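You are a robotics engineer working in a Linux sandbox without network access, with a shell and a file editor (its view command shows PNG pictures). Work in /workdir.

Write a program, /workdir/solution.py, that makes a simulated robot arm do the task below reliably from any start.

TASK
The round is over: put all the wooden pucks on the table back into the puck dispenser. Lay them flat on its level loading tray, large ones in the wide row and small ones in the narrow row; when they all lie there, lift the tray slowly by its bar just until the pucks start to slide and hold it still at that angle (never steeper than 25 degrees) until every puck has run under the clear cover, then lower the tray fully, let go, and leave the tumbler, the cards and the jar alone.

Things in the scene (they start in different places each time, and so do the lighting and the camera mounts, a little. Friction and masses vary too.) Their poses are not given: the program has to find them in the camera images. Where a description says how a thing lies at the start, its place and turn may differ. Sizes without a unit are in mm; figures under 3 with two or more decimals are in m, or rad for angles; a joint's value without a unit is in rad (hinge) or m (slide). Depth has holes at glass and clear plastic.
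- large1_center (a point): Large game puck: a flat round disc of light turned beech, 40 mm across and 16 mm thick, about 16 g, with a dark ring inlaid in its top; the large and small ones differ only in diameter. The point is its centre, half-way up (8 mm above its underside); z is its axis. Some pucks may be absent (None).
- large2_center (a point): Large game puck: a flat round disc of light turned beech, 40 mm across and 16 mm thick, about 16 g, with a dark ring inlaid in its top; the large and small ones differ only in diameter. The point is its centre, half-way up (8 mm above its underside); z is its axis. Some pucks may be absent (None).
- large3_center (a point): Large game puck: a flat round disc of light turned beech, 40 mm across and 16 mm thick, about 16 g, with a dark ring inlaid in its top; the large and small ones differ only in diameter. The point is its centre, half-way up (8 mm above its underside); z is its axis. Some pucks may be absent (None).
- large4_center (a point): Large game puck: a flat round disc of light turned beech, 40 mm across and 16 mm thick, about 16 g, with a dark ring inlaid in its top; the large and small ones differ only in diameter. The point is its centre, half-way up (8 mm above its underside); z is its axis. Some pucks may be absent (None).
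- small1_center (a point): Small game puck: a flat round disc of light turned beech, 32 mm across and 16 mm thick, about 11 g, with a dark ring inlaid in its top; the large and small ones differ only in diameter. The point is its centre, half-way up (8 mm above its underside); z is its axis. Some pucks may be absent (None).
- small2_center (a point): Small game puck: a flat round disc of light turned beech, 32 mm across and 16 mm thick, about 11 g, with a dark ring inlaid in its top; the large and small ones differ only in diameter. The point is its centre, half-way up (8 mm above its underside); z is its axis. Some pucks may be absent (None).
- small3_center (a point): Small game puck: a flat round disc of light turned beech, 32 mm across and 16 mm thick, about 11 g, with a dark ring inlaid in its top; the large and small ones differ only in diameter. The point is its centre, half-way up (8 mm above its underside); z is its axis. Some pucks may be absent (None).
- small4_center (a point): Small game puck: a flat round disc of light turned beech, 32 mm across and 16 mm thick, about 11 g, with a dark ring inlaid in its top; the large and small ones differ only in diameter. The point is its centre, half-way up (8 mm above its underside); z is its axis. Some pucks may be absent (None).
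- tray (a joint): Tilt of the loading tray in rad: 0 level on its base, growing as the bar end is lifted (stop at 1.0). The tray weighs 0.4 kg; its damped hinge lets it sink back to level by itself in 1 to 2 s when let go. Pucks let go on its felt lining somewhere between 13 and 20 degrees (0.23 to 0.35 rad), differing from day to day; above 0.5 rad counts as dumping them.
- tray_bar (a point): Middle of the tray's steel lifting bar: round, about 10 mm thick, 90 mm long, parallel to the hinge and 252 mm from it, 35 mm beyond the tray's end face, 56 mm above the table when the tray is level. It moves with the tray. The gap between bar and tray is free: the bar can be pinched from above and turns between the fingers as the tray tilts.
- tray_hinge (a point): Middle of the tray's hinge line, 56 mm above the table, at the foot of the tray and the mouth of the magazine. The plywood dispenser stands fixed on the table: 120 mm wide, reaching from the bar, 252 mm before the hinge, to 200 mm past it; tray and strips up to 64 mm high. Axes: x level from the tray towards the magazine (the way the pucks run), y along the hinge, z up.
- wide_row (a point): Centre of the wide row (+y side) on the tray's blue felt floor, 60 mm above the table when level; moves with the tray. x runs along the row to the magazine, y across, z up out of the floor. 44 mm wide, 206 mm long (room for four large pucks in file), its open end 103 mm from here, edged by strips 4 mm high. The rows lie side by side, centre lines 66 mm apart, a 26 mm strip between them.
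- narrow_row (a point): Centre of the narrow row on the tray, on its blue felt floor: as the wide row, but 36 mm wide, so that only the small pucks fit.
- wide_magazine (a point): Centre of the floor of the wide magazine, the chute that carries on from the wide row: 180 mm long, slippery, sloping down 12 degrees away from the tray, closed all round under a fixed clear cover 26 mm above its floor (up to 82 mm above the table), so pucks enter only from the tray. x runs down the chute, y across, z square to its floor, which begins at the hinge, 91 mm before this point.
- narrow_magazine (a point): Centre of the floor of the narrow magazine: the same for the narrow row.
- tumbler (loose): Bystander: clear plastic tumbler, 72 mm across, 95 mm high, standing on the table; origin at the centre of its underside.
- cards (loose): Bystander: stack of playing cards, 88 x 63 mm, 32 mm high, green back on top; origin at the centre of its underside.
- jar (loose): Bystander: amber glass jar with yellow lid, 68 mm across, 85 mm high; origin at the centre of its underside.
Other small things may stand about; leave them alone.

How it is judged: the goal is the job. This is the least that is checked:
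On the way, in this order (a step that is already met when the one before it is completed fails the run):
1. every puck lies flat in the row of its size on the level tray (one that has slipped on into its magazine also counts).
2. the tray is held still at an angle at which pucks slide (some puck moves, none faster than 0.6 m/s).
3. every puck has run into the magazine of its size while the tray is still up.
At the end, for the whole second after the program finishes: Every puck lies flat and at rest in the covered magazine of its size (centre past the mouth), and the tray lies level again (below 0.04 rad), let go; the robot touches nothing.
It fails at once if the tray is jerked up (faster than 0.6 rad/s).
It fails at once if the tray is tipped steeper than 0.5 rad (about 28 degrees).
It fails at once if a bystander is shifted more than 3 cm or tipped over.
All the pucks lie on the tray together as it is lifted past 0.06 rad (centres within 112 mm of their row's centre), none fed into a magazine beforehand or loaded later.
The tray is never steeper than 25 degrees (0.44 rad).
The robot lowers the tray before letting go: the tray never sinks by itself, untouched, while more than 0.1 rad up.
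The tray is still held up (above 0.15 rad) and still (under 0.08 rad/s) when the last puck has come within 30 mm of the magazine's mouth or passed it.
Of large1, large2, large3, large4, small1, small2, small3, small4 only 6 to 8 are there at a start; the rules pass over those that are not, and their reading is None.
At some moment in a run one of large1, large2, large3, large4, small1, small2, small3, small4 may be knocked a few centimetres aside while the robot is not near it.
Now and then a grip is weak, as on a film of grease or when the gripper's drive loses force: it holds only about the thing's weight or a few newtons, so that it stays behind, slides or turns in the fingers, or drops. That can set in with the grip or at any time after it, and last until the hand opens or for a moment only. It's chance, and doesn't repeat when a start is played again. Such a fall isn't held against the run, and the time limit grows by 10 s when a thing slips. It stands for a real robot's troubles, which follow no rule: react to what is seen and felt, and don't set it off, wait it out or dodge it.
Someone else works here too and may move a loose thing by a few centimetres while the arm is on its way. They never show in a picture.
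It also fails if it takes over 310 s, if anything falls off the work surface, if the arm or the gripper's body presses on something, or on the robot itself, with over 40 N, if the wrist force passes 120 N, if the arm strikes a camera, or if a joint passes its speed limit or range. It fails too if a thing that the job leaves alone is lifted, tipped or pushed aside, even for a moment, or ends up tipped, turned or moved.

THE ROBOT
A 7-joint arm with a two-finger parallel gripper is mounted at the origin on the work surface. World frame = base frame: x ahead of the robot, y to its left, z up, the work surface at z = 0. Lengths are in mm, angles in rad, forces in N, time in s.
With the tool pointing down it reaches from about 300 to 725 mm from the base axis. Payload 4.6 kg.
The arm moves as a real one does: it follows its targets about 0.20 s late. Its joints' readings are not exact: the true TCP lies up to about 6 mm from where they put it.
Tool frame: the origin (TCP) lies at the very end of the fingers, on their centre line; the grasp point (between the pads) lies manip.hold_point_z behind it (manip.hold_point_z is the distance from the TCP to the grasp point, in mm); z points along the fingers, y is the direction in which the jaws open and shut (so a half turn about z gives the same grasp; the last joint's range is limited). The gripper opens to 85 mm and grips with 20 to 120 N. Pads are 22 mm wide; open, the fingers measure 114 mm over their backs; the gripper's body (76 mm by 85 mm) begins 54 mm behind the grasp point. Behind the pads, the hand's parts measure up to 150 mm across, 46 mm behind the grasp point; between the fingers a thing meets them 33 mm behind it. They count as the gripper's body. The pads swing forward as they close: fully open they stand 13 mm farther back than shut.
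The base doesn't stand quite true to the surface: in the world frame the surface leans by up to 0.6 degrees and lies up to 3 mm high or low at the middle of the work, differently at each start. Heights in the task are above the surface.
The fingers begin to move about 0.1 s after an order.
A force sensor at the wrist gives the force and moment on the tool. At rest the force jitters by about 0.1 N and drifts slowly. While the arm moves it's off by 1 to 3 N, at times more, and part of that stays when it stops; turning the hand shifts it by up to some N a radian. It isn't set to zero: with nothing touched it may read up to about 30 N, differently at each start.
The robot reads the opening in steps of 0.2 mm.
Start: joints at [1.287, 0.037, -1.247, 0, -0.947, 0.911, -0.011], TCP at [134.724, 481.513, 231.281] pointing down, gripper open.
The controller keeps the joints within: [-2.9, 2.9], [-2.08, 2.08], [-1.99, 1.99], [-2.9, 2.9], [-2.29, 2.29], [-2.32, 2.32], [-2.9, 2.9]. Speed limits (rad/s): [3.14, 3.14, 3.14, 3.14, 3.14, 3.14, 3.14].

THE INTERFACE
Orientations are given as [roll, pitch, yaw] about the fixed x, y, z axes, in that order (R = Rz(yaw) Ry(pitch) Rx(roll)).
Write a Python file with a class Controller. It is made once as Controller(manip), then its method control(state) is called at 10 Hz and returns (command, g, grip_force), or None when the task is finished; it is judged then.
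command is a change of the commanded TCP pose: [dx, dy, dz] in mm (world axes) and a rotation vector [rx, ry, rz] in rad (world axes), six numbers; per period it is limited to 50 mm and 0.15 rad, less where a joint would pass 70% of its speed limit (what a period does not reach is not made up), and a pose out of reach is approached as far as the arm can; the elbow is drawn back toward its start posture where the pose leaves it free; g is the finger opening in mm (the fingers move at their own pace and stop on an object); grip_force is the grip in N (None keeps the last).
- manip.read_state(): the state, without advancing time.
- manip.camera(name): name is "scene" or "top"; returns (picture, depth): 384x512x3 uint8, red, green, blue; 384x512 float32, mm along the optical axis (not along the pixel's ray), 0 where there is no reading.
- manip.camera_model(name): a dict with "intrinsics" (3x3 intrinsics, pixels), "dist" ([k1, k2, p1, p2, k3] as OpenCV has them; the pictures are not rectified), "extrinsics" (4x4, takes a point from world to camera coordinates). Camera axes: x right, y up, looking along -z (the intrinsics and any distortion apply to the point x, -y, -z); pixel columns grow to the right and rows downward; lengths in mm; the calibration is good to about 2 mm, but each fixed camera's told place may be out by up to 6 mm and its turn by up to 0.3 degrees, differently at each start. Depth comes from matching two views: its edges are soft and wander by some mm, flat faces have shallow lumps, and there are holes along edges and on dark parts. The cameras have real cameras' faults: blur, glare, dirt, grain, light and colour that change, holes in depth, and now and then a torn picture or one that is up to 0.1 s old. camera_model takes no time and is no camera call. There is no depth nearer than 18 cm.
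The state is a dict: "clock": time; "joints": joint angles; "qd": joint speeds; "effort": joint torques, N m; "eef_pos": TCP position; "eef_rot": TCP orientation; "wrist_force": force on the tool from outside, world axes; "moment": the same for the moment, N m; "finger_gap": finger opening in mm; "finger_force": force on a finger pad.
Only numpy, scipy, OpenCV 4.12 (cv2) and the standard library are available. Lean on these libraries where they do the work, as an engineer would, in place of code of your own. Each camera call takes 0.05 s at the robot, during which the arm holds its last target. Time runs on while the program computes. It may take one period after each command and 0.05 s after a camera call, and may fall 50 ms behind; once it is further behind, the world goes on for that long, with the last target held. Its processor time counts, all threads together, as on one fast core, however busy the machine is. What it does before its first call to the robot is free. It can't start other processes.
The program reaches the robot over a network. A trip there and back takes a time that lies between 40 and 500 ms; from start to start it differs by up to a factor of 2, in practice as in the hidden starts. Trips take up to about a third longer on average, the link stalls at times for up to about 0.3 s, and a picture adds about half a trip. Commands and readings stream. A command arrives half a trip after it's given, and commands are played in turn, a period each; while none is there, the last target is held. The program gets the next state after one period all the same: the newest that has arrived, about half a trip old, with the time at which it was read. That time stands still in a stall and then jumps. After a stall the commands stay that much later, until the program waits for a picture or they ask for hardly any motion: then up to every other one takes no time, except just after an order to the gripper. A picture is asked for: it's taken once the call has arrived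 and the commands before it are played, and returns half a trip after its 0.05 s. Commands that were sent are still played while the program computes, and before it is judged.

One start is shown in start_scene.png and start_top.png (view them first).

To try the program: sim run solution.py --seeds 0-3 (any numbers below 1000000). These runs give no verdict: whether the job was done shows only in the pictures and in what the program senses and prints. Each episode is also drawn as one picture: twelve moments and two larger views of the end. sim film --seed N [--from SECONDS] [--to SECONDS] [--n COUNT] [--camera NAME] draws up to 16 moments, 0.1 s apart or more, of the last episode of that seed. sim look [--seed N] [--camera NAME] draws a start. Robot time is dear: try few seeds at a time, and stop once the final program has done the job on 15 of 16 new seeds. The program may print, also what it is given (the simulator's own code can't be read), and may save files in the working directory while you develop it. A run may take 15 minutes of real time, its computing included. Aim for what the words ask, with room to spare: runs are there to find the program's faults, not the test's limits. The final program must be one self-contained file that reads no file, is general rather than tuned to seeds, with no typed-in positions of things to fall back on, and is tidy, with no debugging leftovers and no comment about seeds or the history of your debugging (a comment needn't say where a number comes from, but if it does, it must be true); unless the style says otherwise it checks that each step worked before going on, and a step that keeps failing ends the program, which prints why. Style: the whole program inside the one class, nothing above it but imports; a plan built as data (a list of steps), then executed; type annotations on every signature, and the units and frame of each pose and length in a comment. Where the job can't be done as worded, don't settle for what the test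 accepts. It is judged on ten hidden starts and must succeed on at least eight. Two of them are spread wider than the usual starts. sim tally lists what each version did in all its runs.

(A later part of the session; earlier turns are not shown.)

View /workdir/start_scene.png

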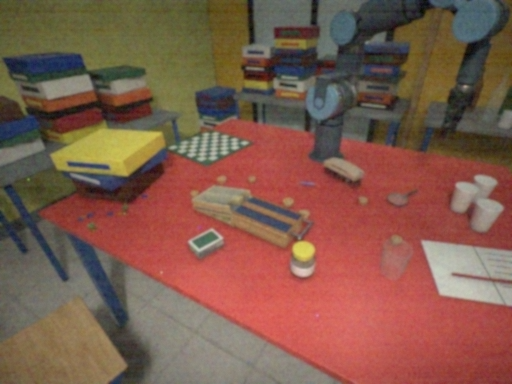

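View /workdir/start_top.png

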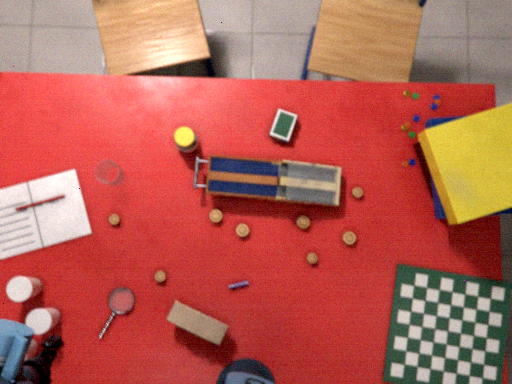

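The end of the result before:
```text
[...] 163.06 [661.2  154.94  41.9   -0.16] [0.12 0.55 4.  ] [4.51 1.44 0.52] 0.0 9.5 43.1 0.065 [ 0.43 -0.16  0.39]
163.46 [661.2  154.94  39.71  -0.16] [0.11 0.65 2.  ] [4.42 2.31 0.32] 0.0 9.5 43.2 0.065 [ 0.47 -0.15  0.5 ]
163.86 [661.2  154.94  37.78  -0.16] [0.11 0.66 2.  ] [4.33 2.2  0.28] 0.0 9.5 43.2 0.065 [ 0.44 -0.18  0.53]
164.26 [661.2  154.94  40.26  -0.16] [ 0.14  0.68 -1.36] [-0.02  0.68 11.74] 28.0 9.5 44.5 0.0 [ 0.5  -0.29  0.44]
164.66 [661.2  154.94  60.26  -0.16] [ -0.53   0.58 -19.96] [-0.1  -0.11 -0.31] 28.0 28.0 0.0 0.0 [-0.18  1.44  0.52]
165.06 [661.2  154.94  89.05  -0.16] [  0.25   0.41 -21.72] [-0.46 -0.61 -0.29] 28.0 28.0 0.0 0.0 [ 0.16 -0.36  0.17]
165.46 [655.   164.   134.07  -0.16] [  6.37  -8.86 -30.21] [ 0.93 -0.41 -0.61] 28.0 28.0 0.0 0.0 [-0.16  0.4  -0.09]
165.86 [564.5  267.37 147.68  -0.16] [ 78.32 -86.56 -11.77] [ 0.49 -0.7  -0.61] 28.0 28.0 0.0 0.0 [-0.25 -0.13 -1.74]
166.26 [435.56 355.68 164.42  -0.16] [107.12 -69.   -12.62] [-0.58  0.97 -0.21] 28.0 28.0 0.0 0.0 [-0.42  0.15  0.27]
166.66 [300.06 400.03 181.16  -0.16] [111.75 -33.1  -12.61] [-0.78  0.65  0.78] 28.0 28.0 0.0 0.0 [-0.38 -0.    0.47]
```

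```bash
cd /workdir; cat > dev/v3.py <<'E'
import pickle,sys,cv2,numpy as np
sys.path.insert(0,'.')
from solution import Controller
def proj(m,P):
    c=(P@m['extrinsics'][:3,:3].T+m['extrinsics'][:3,3])*[1,-1,-1]
    return cv2.projectPoints(c.reshape(-1,3),np.zeros(3),np.zeros(3),m['intrinsics'],m['dist'])[0].reshape(*P.shape[:-1],2).astype('f4')
def ortho(r,n,im,tilt,h=74):
    X,Y=np.meshgrid(np.arange(-270,215,1.),np.arange(75,-75,-1.))
    x=np.where(X<0,X*np.cos(tilt)+(h-56)*np.sin(tilt),X);z=np.where(X<0,56-X*np.sin(tilt)+(h-56)*np.cos(tilt),h-2-.21*X)
    t=r['tray_seen'];xy=t[:2]+np.stack([x,Y],-1)@Controller._axes(t[2])
    return cv2.remap(im,proj(r['models'][n],np.dstack([xy,z+xy@r['table'][:2]+r['table'][2]])),None,cv2.INTER_CUBIC)
if __name__=='__main__':
  r=pickle.load(open(sys.argv[1],'rb'))
  G={}
  for t,n,tilt,im,d in r['pics']: G.setdefault((t,n,tilt),[]).append(im)
  o=[]
  for (t,n,tilt),ims in G.items():
    a=ortho(r,n,np.median(ims,0).astype('u1'),tilt)[...,::-1].copy();cv2.putText(a,f'{t:.1f} {tilt:.3f}',(2,12),0,.45,(255,255,255));o.append(a)
  while len(o)%4:o.append(o[0]*0)
  cv2.imwrite('pics/z.png',np.vstack([np.hstack(o[i:i+4]) for i in range(0,len(o),4)]))
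E
python3 dev/v3.py data/r_218599834.pkl
```

View /workdir/pics/z.png

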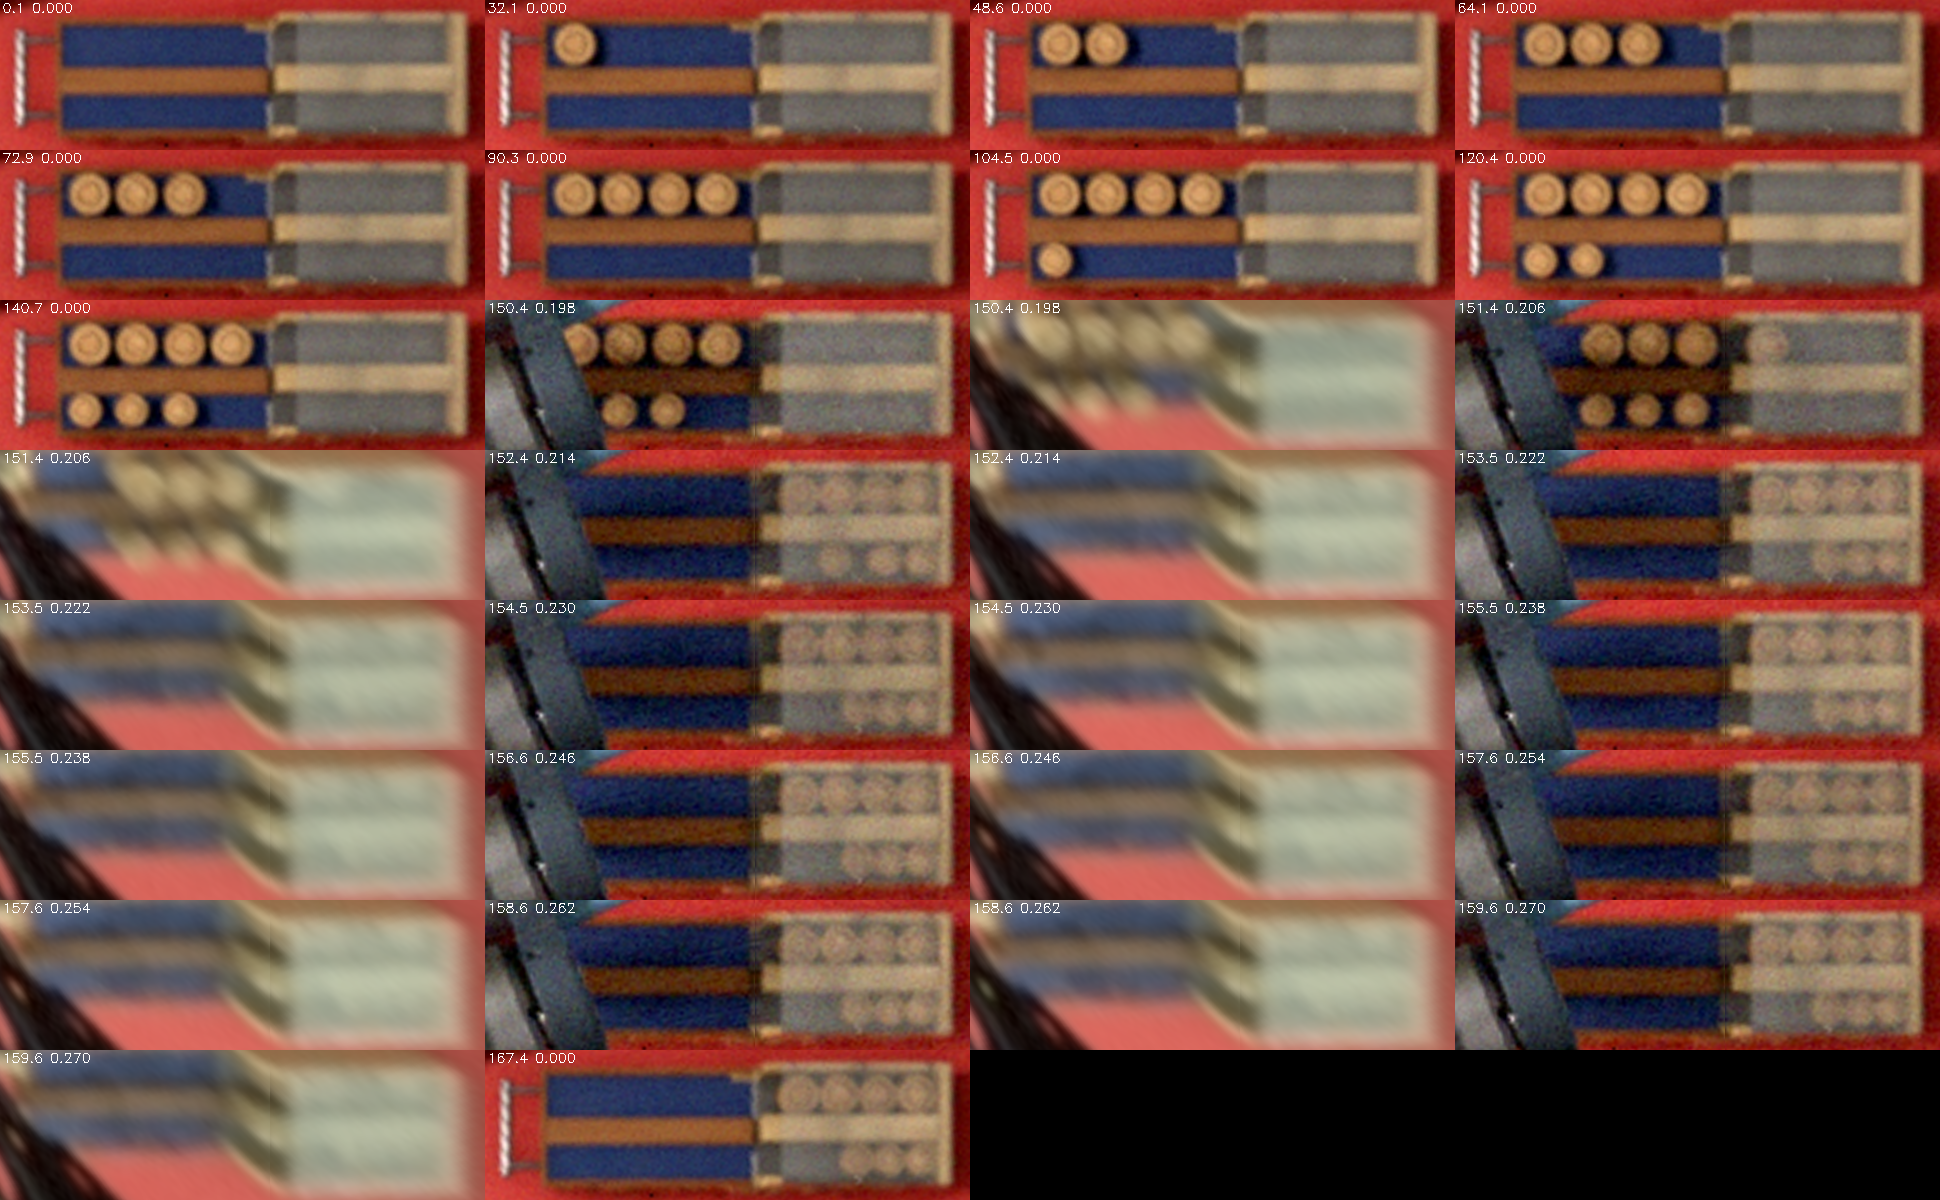

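```bash
cd /workdir; python3 - <<'E'
s=open('solution.py').read()
def R(a,b):
    global s
    assert s.count(a)==1,(a,s.count(a))
    s=s.replace(a,b)
def F(name,nxt,new):
    global s
    i=s.index('    def '+name+'(');j=s.index(nxt,i+10)
    s=s[:i]+new.lstrip('\n')+'\n'+s[j:]
R('GRIP_HEIGHT = 6.5','GRIP_HEIGHT = 6.0')
R('TRAVEL_Z = 135.0','TRAVEL_Z = 120.0')
R('0.19, 0.008, 0.41','0.16, 0.007, 0.41')
R('''        self.empty_tray = np.zeros(0)  # top picture before loading
        self.pucks: list[dict] = []  # "xy", "top" (seen frame) and "size", mm
''','''        self.backdrop = np.zeros(0)  # the top picture as it would be without pucks
        # Each puck: "xy" and "top" (mm, seen frame), "size" (mm), and "axis", which is
        # the heading of its axis (rad) if it stands on edge and otherwise None.
        self.pucks: list[dict] = []
        self.loaded = {size: 0 for size in self.ROW_Y}  # pucks of each size put on the tray
''')
R('''        self.poured = False
        self.routine''','''        self.free_force = np.zeros(3)  # wrist reading beside the bar, N, world axes
        self.routine''')
R('''             "actions": [self._pick, self._place, self._look],''','''             "actions": [self._topple, self._pick, self._place, self._look],''')
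R('"done": lambda: self.poured and not self.pucks','"done": lambda: not self.pucks')
R('self.empty_tray = colour','self.backdrop = self._without_pucks(colour)')
s=s.replace('self.unloaded','self.free_force').replace('tolerance: float = 0.7','tolerance: float = 1.2').replace('self._settle(1.2)','self._settle()')
R('''        self.poured = False
''','''        for size in self.ROW_Y:
            self.loaded[size] = max(self.loaded[size], sum(p["size"] == size for p in self.pucks))
''')
F('_recover','    def _feel_tray','''
    def _recover(self) -> Motion:
        """After a fault: set down whatever is held, back away and look afresh."""
        if self.tray_seen is None:
            return
        if self.at_bar:
            yield from self._lower_tray()
        elif self.opening < self.state["finger_gap"] - 5.0:
            yield from self._creep(self.DOWN, 30.0)
            yield from self._set_opening(self.state["finger_gap"] + 12.0)
        yield from self._move_z(self.target[2] + 20.0, speed=80.0)
        yield from self._look()
''')
R('''        self.tilt = 0.0  # commanded tray angle
''','''        self.at_bar = False  # the fingers are round the bar
        self.tilt = 0.0  # commanded tray angle
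''')
F('_pick','    def _pinch_bar','''
    def _topple(self) -> Motion:
        """Push over a puck that has come to stand on its edge, towards the roomier side."""
        puck = next((p for p in self.pucks if p["axis"] is not None), None)
        if puck is None:
            return
        points = self._surroundings(puck)
        points = points[points[:, 2] > puck["top"] - puck["size"] + 8.0, :2]
        pushes = [sign * self._axes(puck["axis"])[0] for sign in (1.0, -1.0)]
        push = max(pushes, key=lambda d: np.linalg.norm(points - 30.0 * d, axis=1).min(initial=99.0))
        xy = self._seen_to_arm(puck["xy"]) - 26.0 * push
        top = self._table_z(xy) + puck["top"]
        self.opening = 0.0
        yield from self._travel(xy, self._nearest_yaw(xy, puck["axis"]))
        yield from self._move_z(top + 25.0)
        if (yield from self._creep(self.DOWN, 35.0)) is None:
            yield from self._creep(np.append(push, 0.0), 26.0)
        raise self.Fault("a puck stood on its edge")

    def _pick(self) -> Motion:
        """Grip the next puck by its upper part and lift it."""
        loose = self._loose_pucks()
        if not loose:
            raise self.Fault(f"only {len(self.pucks)} of {self.total} pucks are in sight")
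        puck = loose[0]
        puck["tried"] = True
        heading, opening, clearance = self._choose_grasp(puck)
        xy = self._seen_to_arm(puck["xy"])
        table, rise = self._table_z(xy), self._tip_rise(opening)
        self.opening = opening
        yield from self._travel(xy, self._nearest_yaw(xy, heading))
        margin = 6.0 if clearance > 5.0 else 45.0
        yield from self._move_z(table + puck["top"] + margin - rise)
        if puck["top"] == self.THICKNESS:
            # Touching the table tells exactly how high on the puck the fingers will grip.
            touch = yield from self._feel(self.DOWN, margin + 28.0, margin + 11.0)
            if touch[2] + rise > table + 7.0:
                raise self.Fault("a finger came down on something")
            self.table_shift += 0.5 * (touch[2] + rise - table)
            grip_height = self.GRIP_HEIGHT
            tips = touch[2] + rise + grip_height
        else:
            grip_height = self.GRIP_HEIGHT + 3.0
            if self._over_dispenser(puck["xy"], 0.0):
                table = self._floor_z(self._to_tray(self.tray_arm, xy)) - self.FLOOR
            tips = table + puck["top"] - self.THICKNESS + grip_height
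            way = self.target[2] - tips + self._tip_rise(puck["size"])
            if (yield from self._creep(self.DOWN, way)) is not None:
                raise self.Fault("a finger came down on something")
        yield from self._move_z(tips - self._tip_rise(puck["size"]))
        yield from self._settle(1.5)
        yield from self._set_opening(0.0)
        size = min(self.ROW_Y, key=lambda s: abs(s - self.PAD_GIVE - self.state["finger_gap"]))
        self.held = (size, grip_height)
        self.pucks = [p for p in self.pucks if p is not puck]
        self.source = puck
        self._check_held("the fingers closed on no puck")
        yield from self._move_z(self.target[2] + 12.0, speed=40.0)
        if self.state["finger_force"] < 0.4 * self.GRIP_FORCE:
            raise self.Fault("the grip is too weak to carry the puck")

    def _place(self) -> Motion:
        """Lay the held puck in the next slot of its row, jaws across the row."""
        size, grip_height = self.held
        slot = np.array([self._free_slot(size), self.ROW_Y[size]])  # tray frame
        rest_z = self._floor_z(slot) + grip_height - self._tip_rise(size)
        yaw = self._row_yaw()
        route = [slot]
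        if self._to_tray(self.tray_arm, self.target[:2])[0] > 0.0:
            base_side = np.sign(self._to_tray(self.tray_arm, np.zeros(2))[1])
            route.insert(0, [slot[0] / 2, 110.0 * base_side])  # round the magazine
        for point in route:
            yield from self._travel(self._from_tray(self.tray_arm, point), yaw)
            self._check_held("the puck slipped out on the way")
        yield from self._move_z(rest_z + self.THICKNESS + 6.0)
        # A contact above the floor is a neighbour, a strip or a puck that has slid in the
        # fingers: try beside it, and leave the last word to the camera.
        for sideways in (1.5, -3.0, 1.5, None):
            way = self.target[2] - rest_z
            touch = yield from self._feel(self.DOWN, way + 8.0, way - 5.0)
            self._check_held("the puck slipped out over the tray")
            excess = touch[2] - rest_z
            if excess < 3.3 or sideways is None:
                break
            slot += [4.0, 0.0] if excess > 12.0 else [0.0, sideways]
            yield from self._move_z(touch[2] + 2.0)
            yield from self._move(np.r_[self._from_tray(self.tray_arm, slot), touch[2] + 2.0, yaw])
        yield from self._move_z(touch[2])
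        yield from self._set_opening(size + 10.0)
        yield from self._move_z(self.target[2] + 25.0, speed=150.0)
''')
R('''        yield from self._set_opening(0.0)
        self.bar_pose = self.target.copy()
''','''        self.bar_pose, self.at_bar = self.target.copy(), True
        yield from self._set_opening(0.0)
''')
F('_pour','    # -------','''
    def _pour(self) -> Motion:
        """Raise the tray in small steps, holding it still for as long as pucks are sliding."""
        yield from self._tilt_to(self.TILT_START, 0.07)
        yield from self._wait(3)
        before = None
        moved_at = -np.inf  # s, when a puck was last seen to move
        emptied_at = np.inf  # rad, tilt since which no puck has been seen on the tray
        while True:
            self._check_bar()
            colour, _ = self._photograph(1)
            rows, clock = self._wood_in_rows(colour), self.state["clock"]
            if before is None:
                before = rows
            elif np.count_nonzero(rows != before, axis=1).max() > self.SLIDE_CHANGE:
                before, moved_at = rows, clock
            emptied_at = np.inf if rows.sum() > 8 else min(emptied_at, self.tilt)
            if clock - moved_at < 2.0:
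                yield from self._wait(2)
            elif emptied_at <= self.tilt and (self._all_stored(colour)
                                              or self.tilt > emptied_at + 0.05):
                return
            elif self.tilt + self.TILT_STEP > self.TILT_MAX:
                raise self.Fault("pucks stay on the tray at its steepest")
            else:
                yield from self._tilt_to(self.tilt + self.TILT_STEP, 0.035)
                yield from self._wait(3)

    def _lower_tray(self) -> Motion:
        """Let the tray down until its base is felt to carry it, then let go."""
        if self._bar_is_held():
            yield from self._tilt_to(min(self.tilt, 0.065), 0.12)
        if self._bar_is_held():
            yield from self._creep(self.DOWN, self.BAR_RADIUS * self.tilt + 4.0)
            yield from self._set_opening(self.BAR_OPENING)
        self.tilt, self.at_bar = 0.0, False
        yield from self._move_z(self.target[2] + 30.0, speed=50.0)
''')
R('self.opening = 28.0','self.opening = self.BAR_OPENING')
R('''    GRIP_FORCE =''','''    BAR_OPENING = 28.0  # leaves a finger room between the bar and the tray
    GRIP_FORCE =''')
R('''0.16, 0.007, 0.41
''','''0.16, 0.007, 0.41
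    SLIDE_CHANGE = 12  # mm of a row's centre line turned from wood to felt or back
''')
R('''        ring = self._axes(np.linspace(0.0, 2 * np.pi, 32))[0].T
        others = [np.c_[p["xy"] + ring * p["size"] / 2, np.full(len(ring), p["top"])]
                  for p in self.pucks if p is not puck]
        points = np.vstack([self.obstacles, *others]) - [*puck["xy"], 0.0]
        points = points[np.hypot(points[:, 0], points[:, 1]) < 140.0]
        on_table = puck["top"] < 1.5 * self.THICKNESS
        tips = 0.0 if on_table else puck["top"] - 7.0
''','''        points = self._surroundings(puck)
        tips = 0.0 if puck["top"] == self.THICKNESS else puck["top"] - 7.0
''')
R('''    def _choose_grasp(''','''    def _surroundings(self, puck: dict) -> np.ndarray:
        """Points on everything near a puck: x, y from its centre (seen axes) and height."""
        ring = self._axes(np.linspace(0.0, 2 * np.pi, 32))[0].T
        others = [np.c_[p["xy"] + ring * p["size"] / 2, np.full(len(ring), p["top"])]
                  for p in self.pucks if p is not puck]
        points = np.vstack([self.obstacles, *others]) - [*puck["xy"], 0.0]
        return points[np.hypot(points[:, 0], points[:, 1]) < 140.0]

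    def _choose_grasp(''')
R('''        puck["tried"] = True
''','')
R('''self._table_pucks(colour, heights) + self._tray_pucks(colour, heights)''','self._find_pucks(colour, heights)')
F('_fit_disc','    def _find_obstacles','''
    def _without_pucks(self, colour: np.ndarray) -> np.ndarray:
        """The first picture with all small things on the table smoothed away."""
        keep = (self._over_dispenser(self._ground(0.0), 5.0)
                | self._over_dispenser(self._ground(self.COVER_TOP), 5.0))
        return np.where(keep[..., None], colour, cv2.medianBlur(colour.astype(np.uint8), 31))

    def _relit_backdrop(self, colour: np.ndarray) -> np.ndarray:
        """The backdrop under the exposure and tint of this picture."""
        ratio = (colour[::4, ::4] + 5.0) / (self.backdrop[::4, ::4] + 5.0)
        return self.backdrop * np.median(ratio, axis=(0, 1))

    def _fit_disc(self, points: np.ndarray, values: np.ndarray, behind: np.ndarray,
                  centre: np.ndarray) -> tuple[np.ndarray, float, float]:
        """Fit a blurred disc before `behind` to pixels; return its centre, diameter and misfit."""
        light = [np.ones(len(points)), *(points - centre).T]

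        def misfit(disc: np.ndarray) -> np.ndarray:
            cover = special.expit((disc[2] / 2 - np.linalg.norm(points - disc[:2], axis=1)) / 1.5)
            return self._unexplained(light + [cover], values - (1.0 - cover) * behind)

        fit = optimize.least_squares(misfit, np.append(centre, 36.0), ftol=1e-3, max_nfev=15)
        return fit.x[:2], fit.x[2], np.std(fit.fun) / np.std(self._unexplained(light, values - behind))

    def _find_pucks(self, colour: np.ndarray, heights: np.ndarray) -> list[dict]:
        """Find wood-coloured discs that are neither in the backdrop nor under the cover."""
        woodiness = np.array([0.0, 2.0, -1.0], dtype=np.float32)
        wood, behind = colour @ woodiness, (self._relit_backdrop(colour) @ woodiness)
        change = np.maximum(wood - behind, 0.0).astype(np.float32)
        spots = cv2.GaussianBlur(change, (0, 0), 3.0) - cv2.GaussianBlur(change, (0, 0), 6.0)
        peaks = np.argwhere((spots == ndimage.maximum_filter(spots, 9)) & (spots > 7.0)
                            & self._in_reach(self._ground(self.THICKNESS)))
        pucks = []
        for index, (row, column) in enumerate(peaks):
            core = np.s_[max(row - 2, 0):row + 3, max(column - 2, 0):column + 3]
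            red, green, blue = colour[core].mean(axis=(0, 1))
            x, _ = self._to_tray(self.tray_seen, self._ground(self.COVER_TOP, (row, column)))
            raised = self._over_dispenser(self._ground(self.FLOOR + 10.0, (row, column)), 0.0)
            support = self.FLOOR if raised else 0.0
            readings = heights[core][np.isfinite(heights[core])]
            top = np.median(readings) if len(readings) > 8 else support + self.THICKNESS
            under_cover = raised and x > 0.0 and (len(readings) <= 8 or top < self.FLOOR)
            if under_cover or not (red > green > blue and 8.0 < top - support < 48.0):
                continue
            if top - support < self.THICKNESS + 8.0 and not (raised and x > 0.0):
                top = support + self.THICKNESS
            # The pixels round this peak that are nearer to it than to any other.
            window = np.mgrid[row - 9:row + 10, column - 9:column + 10].reshape(2, -1).T
            reach = np.linalg.norm(window[:, None] - peaks, axis=2)
            own = (reach.argmin(axis=1) == index) & (reach[:, index] < 9.5)
            pixels = tuple(np.clip(window[own], 0, np.array(wood.shape) - 1).T)
            points = self._ground(top - 2.0, pixels)
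            centre, diameter, misfit = self._fit_disc(
                points, wood[pixels], behind[pixels], self._ground(top - 2.0, (row, column)))
            bright = points[change[pixels] > 0.5 * change[core].mean()]
            spreads, directions = np.linalg.eigh(np.cov(bright.T) if len(bright) > 2 else np.eye(2))
            on_edge = top - support > 24.0 and spreads[1] > 2.2 * spreads[0] and 20.0 < diameter < 40.0
            self.Q.append((centre, diameter, misfit, float(np.median(readings)) if len(readings) else -1, spots[row, column], spreads[1] / spreads[0]))
            if on_edge or (misfit < 0.55 and 26.0 < diameter < 46.0):
                pucks.append({"xy": centre, "top": top,
                              "size": self.LARGE if diameter > 36.0 else self.SMALL,
                              "axis": np.arctan2(*directions[::-1, 0]) if on_edge else None})
        return pucks

    def _redness(self, colour: np.ndarray, x: np.ndarray, y: float, height: np.ndarray) -> np.ndarray:
        """(red - blue) / (red + blue) along a line of tray-frame points at given heights."""
        model = self.models["top"]
        xy = self._from_tray(self.tray_seen, np.c_[x, np.full(len(x), y)])
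        world = np.c_[xy, xy @ self.table[:2] + self.table[2] + height, np.ones(len(x))]
        camera = (world @ model["extrinsics"].T)[:, :3] * [1.0, -1.0, -1.0]
        pixels = cv2.projectPoints(camera, np.zeros(3), np.zeros(3),
                                   model["intrinsics"], model["dist"])[0].astype(np.float32)
        smooth = cv2.GaussianBlur(colour.astype(np.float32), (0, 0), 1.0)
        red, _, blue = cv2.remap(smooth, pixels, None, cv2.INTER_LINEAR)[:, 0].T
        return (red - blue) / (red + blue + 10.0)

    def _wood_in_rows(self, colour: np.ndarray) -> np.ndarray:
        """For each mm of each row's centre line on the tilted tray, whether a puck shows there."""
        along = np.arange(self.ROW_END + 10.0, self.ROW_MOUTH - 8.0)
        above = self.FLOOR + self.THICKNESS - self.HINGE_HEIGHT - 4.0
        x, height = (np.c_[along, np.full(len(along), above)] @ self._axes(-self.tilt)).T
        backdrop = self._relit_backdrop(colour)
        rows = []
        for y in self.ROW_Y.values():
            felt = self._redness(backdrop, along, y, np.full(len(along), self.FLOOR))
            redness = self._redness(colour, x, y, height + self.HINGE_HEIGHT)
            rows.append(redness > np.maximum(felt + 0.12, 0.05))
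        return np.array(rows)

    def _all_stored(self, colour: np.ndarray) -> bool:
        """Whether each magazine is seen filled as far back as its last puck should lie."""
        backdrop = self._relit_backdrop(colour)
        self.S = []
        for size, count in self.loaded.items():
            x = self.CHUTE_END - (count - 0.5) * size + np.arange(-7.0, 8.0)
            line = (x, self.ROW_Y[size], self.FLOOR + 12.0 - self.CHUTE_SLOPE * x)
            gain = np.mean(self._redness(colour, *line) - self._redness(backdrop, *line))
            self.S.append(gain)
            if count and gain < 0.035:
                return False
        return True
''')
R('''    SLOT_GAP =''','''    CHUTE_END, CHUTE_SLOPE = 180.0, 0.21  # where the first puck stops; fall per mm
    SLOT_GAP =''')
R('''    Motion = G''','''    Q = []
    Motion = G''')
R('- 0.2 * np.maximum','- self.CHUTE_SLOPE * np.maximum')
open('solution.py','w').write(s)
E
cat > dev/t2.py <<'E'
import sys,pickle,glob,time,numpy as np
sys.path.insert(0,'.')
from solution import Controller
np.set_printoptions(precision=2,suppress=True,linewidth=200)
class M:
    def __init__(s,d): s.d=d;s.q=[]
    def camera_model(s,n): return s.d['models'][n]
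    def camera(s,n): return s.q.pop(0)
for f in sys.argv[1:]:
    r=pickle.load(open(f,'rb'));m=M(r);c=Controller(m);c.target=np.array([134,481,231,1.3]);print(f)
    G={}
    for t,n,tilt,im,d in r['pics']:
        if n=='top':G.setdefault((t,tilt),[]).append((im,d.astype('f4')))
    for i,((t,tilt),q) in enumerate(G.items()):
        m.q=list(q);c.Q.clear();t0=time.time();c.tilt=tilt
        if i==0: list(c._survey()); c.loaded={s:sum(p['size']==s for p in c.pucks) for s in c.ROW_Y}
        elif tilt==0: c._read_scene(*c._photograph(len(q)))
        else:
            col,_=c._photograph(1);w=c._wood_in_rows(col)
            print(round(t,1),round(tilt,3),*[''.join('#' if v else '.' for v in x[::3]) for x in w],c._all_stored(col),np.array(c.S),round(time.time()-t0,2));continue
        print(round(t,1),len(c.pucks),round(time.time()-t0,2))
        for q in c.Q: print('    ',c._to_tray(c.tray_seen,q[0]),np.array(q[1:]))
E
OMP_NUM_THREADS=1 python3 dev/t2.py data/r_218599834.pkl
```

```text
data/r_218599834.pkl
0.1 7 3.48
     [-255.09   37.46] [14.93  0.87 43.65 20.64 24.92]
     [-256.28  -31.11] [12.39  0.84 37.98 24.32 23.07]
     [257.46  33.5 ] [33.39  0.18 13.26 60.59  1.21]
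     [-438.75 -193.95] [40.8   0.2  18.49 48.93  1.15]
     [ -62.89 -124.79] [41.04  0.17 15.51 59.17  1.09]
     [242.92 -80.57] [41.7   0.16 15.58 59.82  1.08]
     [   7.77 -162.68] [40.96  0.17 16.28 58.54  1.13]
     [-127.78 -203.96] [32.62  0.15 17.11 58.    1.07]
     [ 173.71 -164.27] [32.78  0.16 15.88 54.06  1.04]
32.1 7 0.12
     [-180.73   31.3 ] [41.79  0.15 74.26 77.65  1.02]
     [-255.49  -32.32] [13.83  0.85 42.41 24.48 23.89]
     [257.52  33.4 ] [33.7   0.22 12.48 61.63  1.17]
     [ -62.98 -125.  ] [40.75  0.16 15.84 61.8   1.04]
     [242.81 -80.56] [41.97  0.18 14.66 63.75  1.04]
     [   7.86 -162.85] [40.72  0.19 15.82 61.26  1.07]
     [-127.77 -203.81] [32.51  0.18 15.83 60.58  1.07]
     [ 173.75 -164.46] [32.6   0.18 15.43 55.4   1.02]
     [-407.84 -424.37] [57.25  0.62 -1.    7.23  1.6 ]
48.6 7 0.12
     [-180.67   31.28] [41.78  0.15 74.77 72.51  1.08]
     [-134.11   31.1 ] [41.54  0.16 74.65 75.13  1.07]
     [-255.4   -32.34] [12.59  0.83 43.47 24.83 23.98]
     [257.51  33.34] [33.54  0.2  13.44 62.3   1.21]
     [242.88 -80.17] [41.9   0.16 14.45 60.62  1.04]
     [   7.72 -162.83] [40.75  0.2  13.88 58.46  1.1 ]
     [-127.67 -204.  ] [32.66  0.17 16.84 59.35  1.15]
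     [ 173.78 -164.31] [32.74  0.18 18.24 54.04  1.12]
     [-409.55 -419.54] [52.69  0.72 -1.    7.13  1.53]
64.1 7 0.13
     [-255.22   37.18] [13.5   0.88 43.24 18.83 25.91]
     [-180.66   31.27] [42.01  0.15 73.51 70.51  1.09]
     [-134.17   31.31] [41.58  0.14 74.13 66.05  1.06]
     [-85.81  30.91] [41.6   0.16 74.31 74.03  1.03]
     [-256.86  -30.01] [12.89  0.83 33.23 23.93 22.86]
     [257.44  33.21] [33.68  0.18 12.96 57.64  1.05]
     [242.79 -80.38] [41.77  0.17 15.06 60.78  1.03]
     [-127.78 -203.78] [32.49  0.18 16.69 59.39  1.02]
     [ 145.27 -196.56] [32.53  0.18 16.56 55.9   1.06]
     [-413.89 -412.49] [39.15  0.82 -1.    7.52  1.6 ]
72.9 7 0.12
     [-180.71   31.33] [41.84  0.15 73.78 71.89  1.13]
     [-134.17   31.49] [41.47  0.14 75.23 67.61  1.04]
     [-85.76  30.93] [41.6   0.16 74.9  74.23  1.02]
     [-256.71  -29.6 ] [11.34  0.85 34.22 23.1  25.38]
     [257.48  33.22] [33.5   0.2  14.45 57.93  1.05]
     [249.61 -59.71] [41.59  0.18 13.18 59.94  1.06]
     [-127.67 -203.86] [32.68  0.17 16.55 58.28  1.09]
     [ 145.12 -196.55] [32.6   0.21 15.79 55.35  1.03]
     [-410.36 -414.72] [42.16  0.82 -1.    7.43  1.54]
90.3 7 0.13
     [-255.14   38.83] [16.45  0.86 44.18 19.38 21.22]
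     [-180.7   31.1] [41.62  0.14 72.93 71.    1.09]
     [-134.25   31.18] [41.32  0.14 75.23 65.72  1.12]
     [-85.92  30.9 ] [41.75  0.16 73.25 65.04  1.06]
     [-38.73  31.34] [41.97  0.15 76.53 74.68  1.02]
     [-255.26  -30.37] [12.4   0.84 43.93 22.83 21.26]
     [257.61  33.45] [33.79  0.2  15.76 57.97  1.14]
     [-127.8 -204. ] [32.59  0.18 16.71 58.89  1.06]
     [ 145.16 -196.45] [32.66  0.17 16.57 56.36  1.07]
     [-388.26 -434.03] [36.74  0.83 -1.    9.27  1.91]
104.5 7 0.13
     [-180.79   31.4 ] [41.77  0.15 72.48 72.51  1.11]
     [-255.27    8.54] [19.87  0.85 45.05 20.56 27.98]
     [-134.27   31.36] [41.59  0.15 74.25 68.85  1.08]
     [-85.77  31.05] [41.69  0.16 74.1  67.93  1.06]
     [-38.68  31.3 ] [42.11  0.15 76.98 77.82  1.02]
     [-255.77  -27.82] [14.42  0.82 41.81 24.92 18.3 ]
     [-185.52  -34.62] [33.05  0.14 76.07 86.2   1.08]
     [257.5  33.3] [33.84  0.19 12.7  62.62  1.12]
     [ 145.2 -196.6] [32.62  0.18 18.7  54.71  1.13]
     [-403.29 -423.84] [53.88  0.6  -1.    7.55  1.62]
120.4 7 0.13
     [-254.77   37.74] [16.22  0.88 45.07 20.68 23.57]
     [-180.67   31.36] [41.67  0.14 75.09 72.42  1.06]
     [-134.29   31.21] [41.3   0.15 73.71 67.85  1.1 ]
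     [-85.81  30.96] [41.75  0.15 74.23 69.11  1.05]
     [-38.73  31.34] [41.9   0.15 76.79 77.67  1.03]
     [-256.59  -29.5 ] [13.36  0.84 35.34 25.39 21.21]
     [-185.48  -34.56] [33.37  0.14 75.43 81.63  1.05]
     [-139.02  -34.53] [32.85  0.15 75.15 80.72  1.03]
     [257.55  33.54] [33.78  0.19 11.91 62.86  1.07]
     [-401.98 -418.27] [46.16  0.71 -1.    7.15  1.72]
140.7 7 0.11
     [-180.76   31.25] [41.69  0.14 74.96 73.35  1.05]
     [-134.5    31.22] [41.42  0.14 76.   68.64  1.06]
     [-85.92  30.91] [41.74  0.16 73.72 68.42  1.05]
     [-38.58  31.16] [41.72  0.14 76.79 78.07  1.05]
     [-255.28  -31.95] [13.02  0.85 45.78 24.78 24.82]
     [-185.37  -34.55] [33.02  0.13 75.49 79.83  1.06]
     [-138.79  -34.51] [32.89  0.14 75.96 74.91  1.17]
     [-90.73 -34.19] [33.2   0.17 73.23 80.34  1.03]
150.4 0.198 ...############################################################ ...............##############..#############................... False [0.02] 0.02
151.4 0.206 ...................############################################ ..................#############..##############..#############. False [0.18 0.02] 0.03
152.4 0.214 ............................................................... ............................................................... True [0.18 0.08] 0.02
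153.5 0.222 ............................................................... ............................................................... True [0.19 0.17] 0.02
154.5 0.23 ............................................................... ............................................................... True [0.18 0.16] 0.02
155.5 0.238 ............................................................... ............................................................... True [0.19 0.17] 0.03
156.6 0.246 ............................................................... ............................................................... True [0.19 0.15] 0.02
157.6 0.254 ............................................................... ............................................................... True [0.19 0.17] 0.02
158.6 0.262 ............................................................... ............................................................... True [0.18 0.17] 0.02
159.6 0.27 ............................................................... ............................................................... True [0.19 0.15] 0.02
167.4 0 0.34
     [-254.73   37.23] [14.22  0.88 46.46 19.17 26.51]
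     [-255.41  -31.88] [13.62  0.85 44.52 23.61 23.07]
     [-402.55 -413.56] [37.88  0.8  -1.    7.54  1.64]
```

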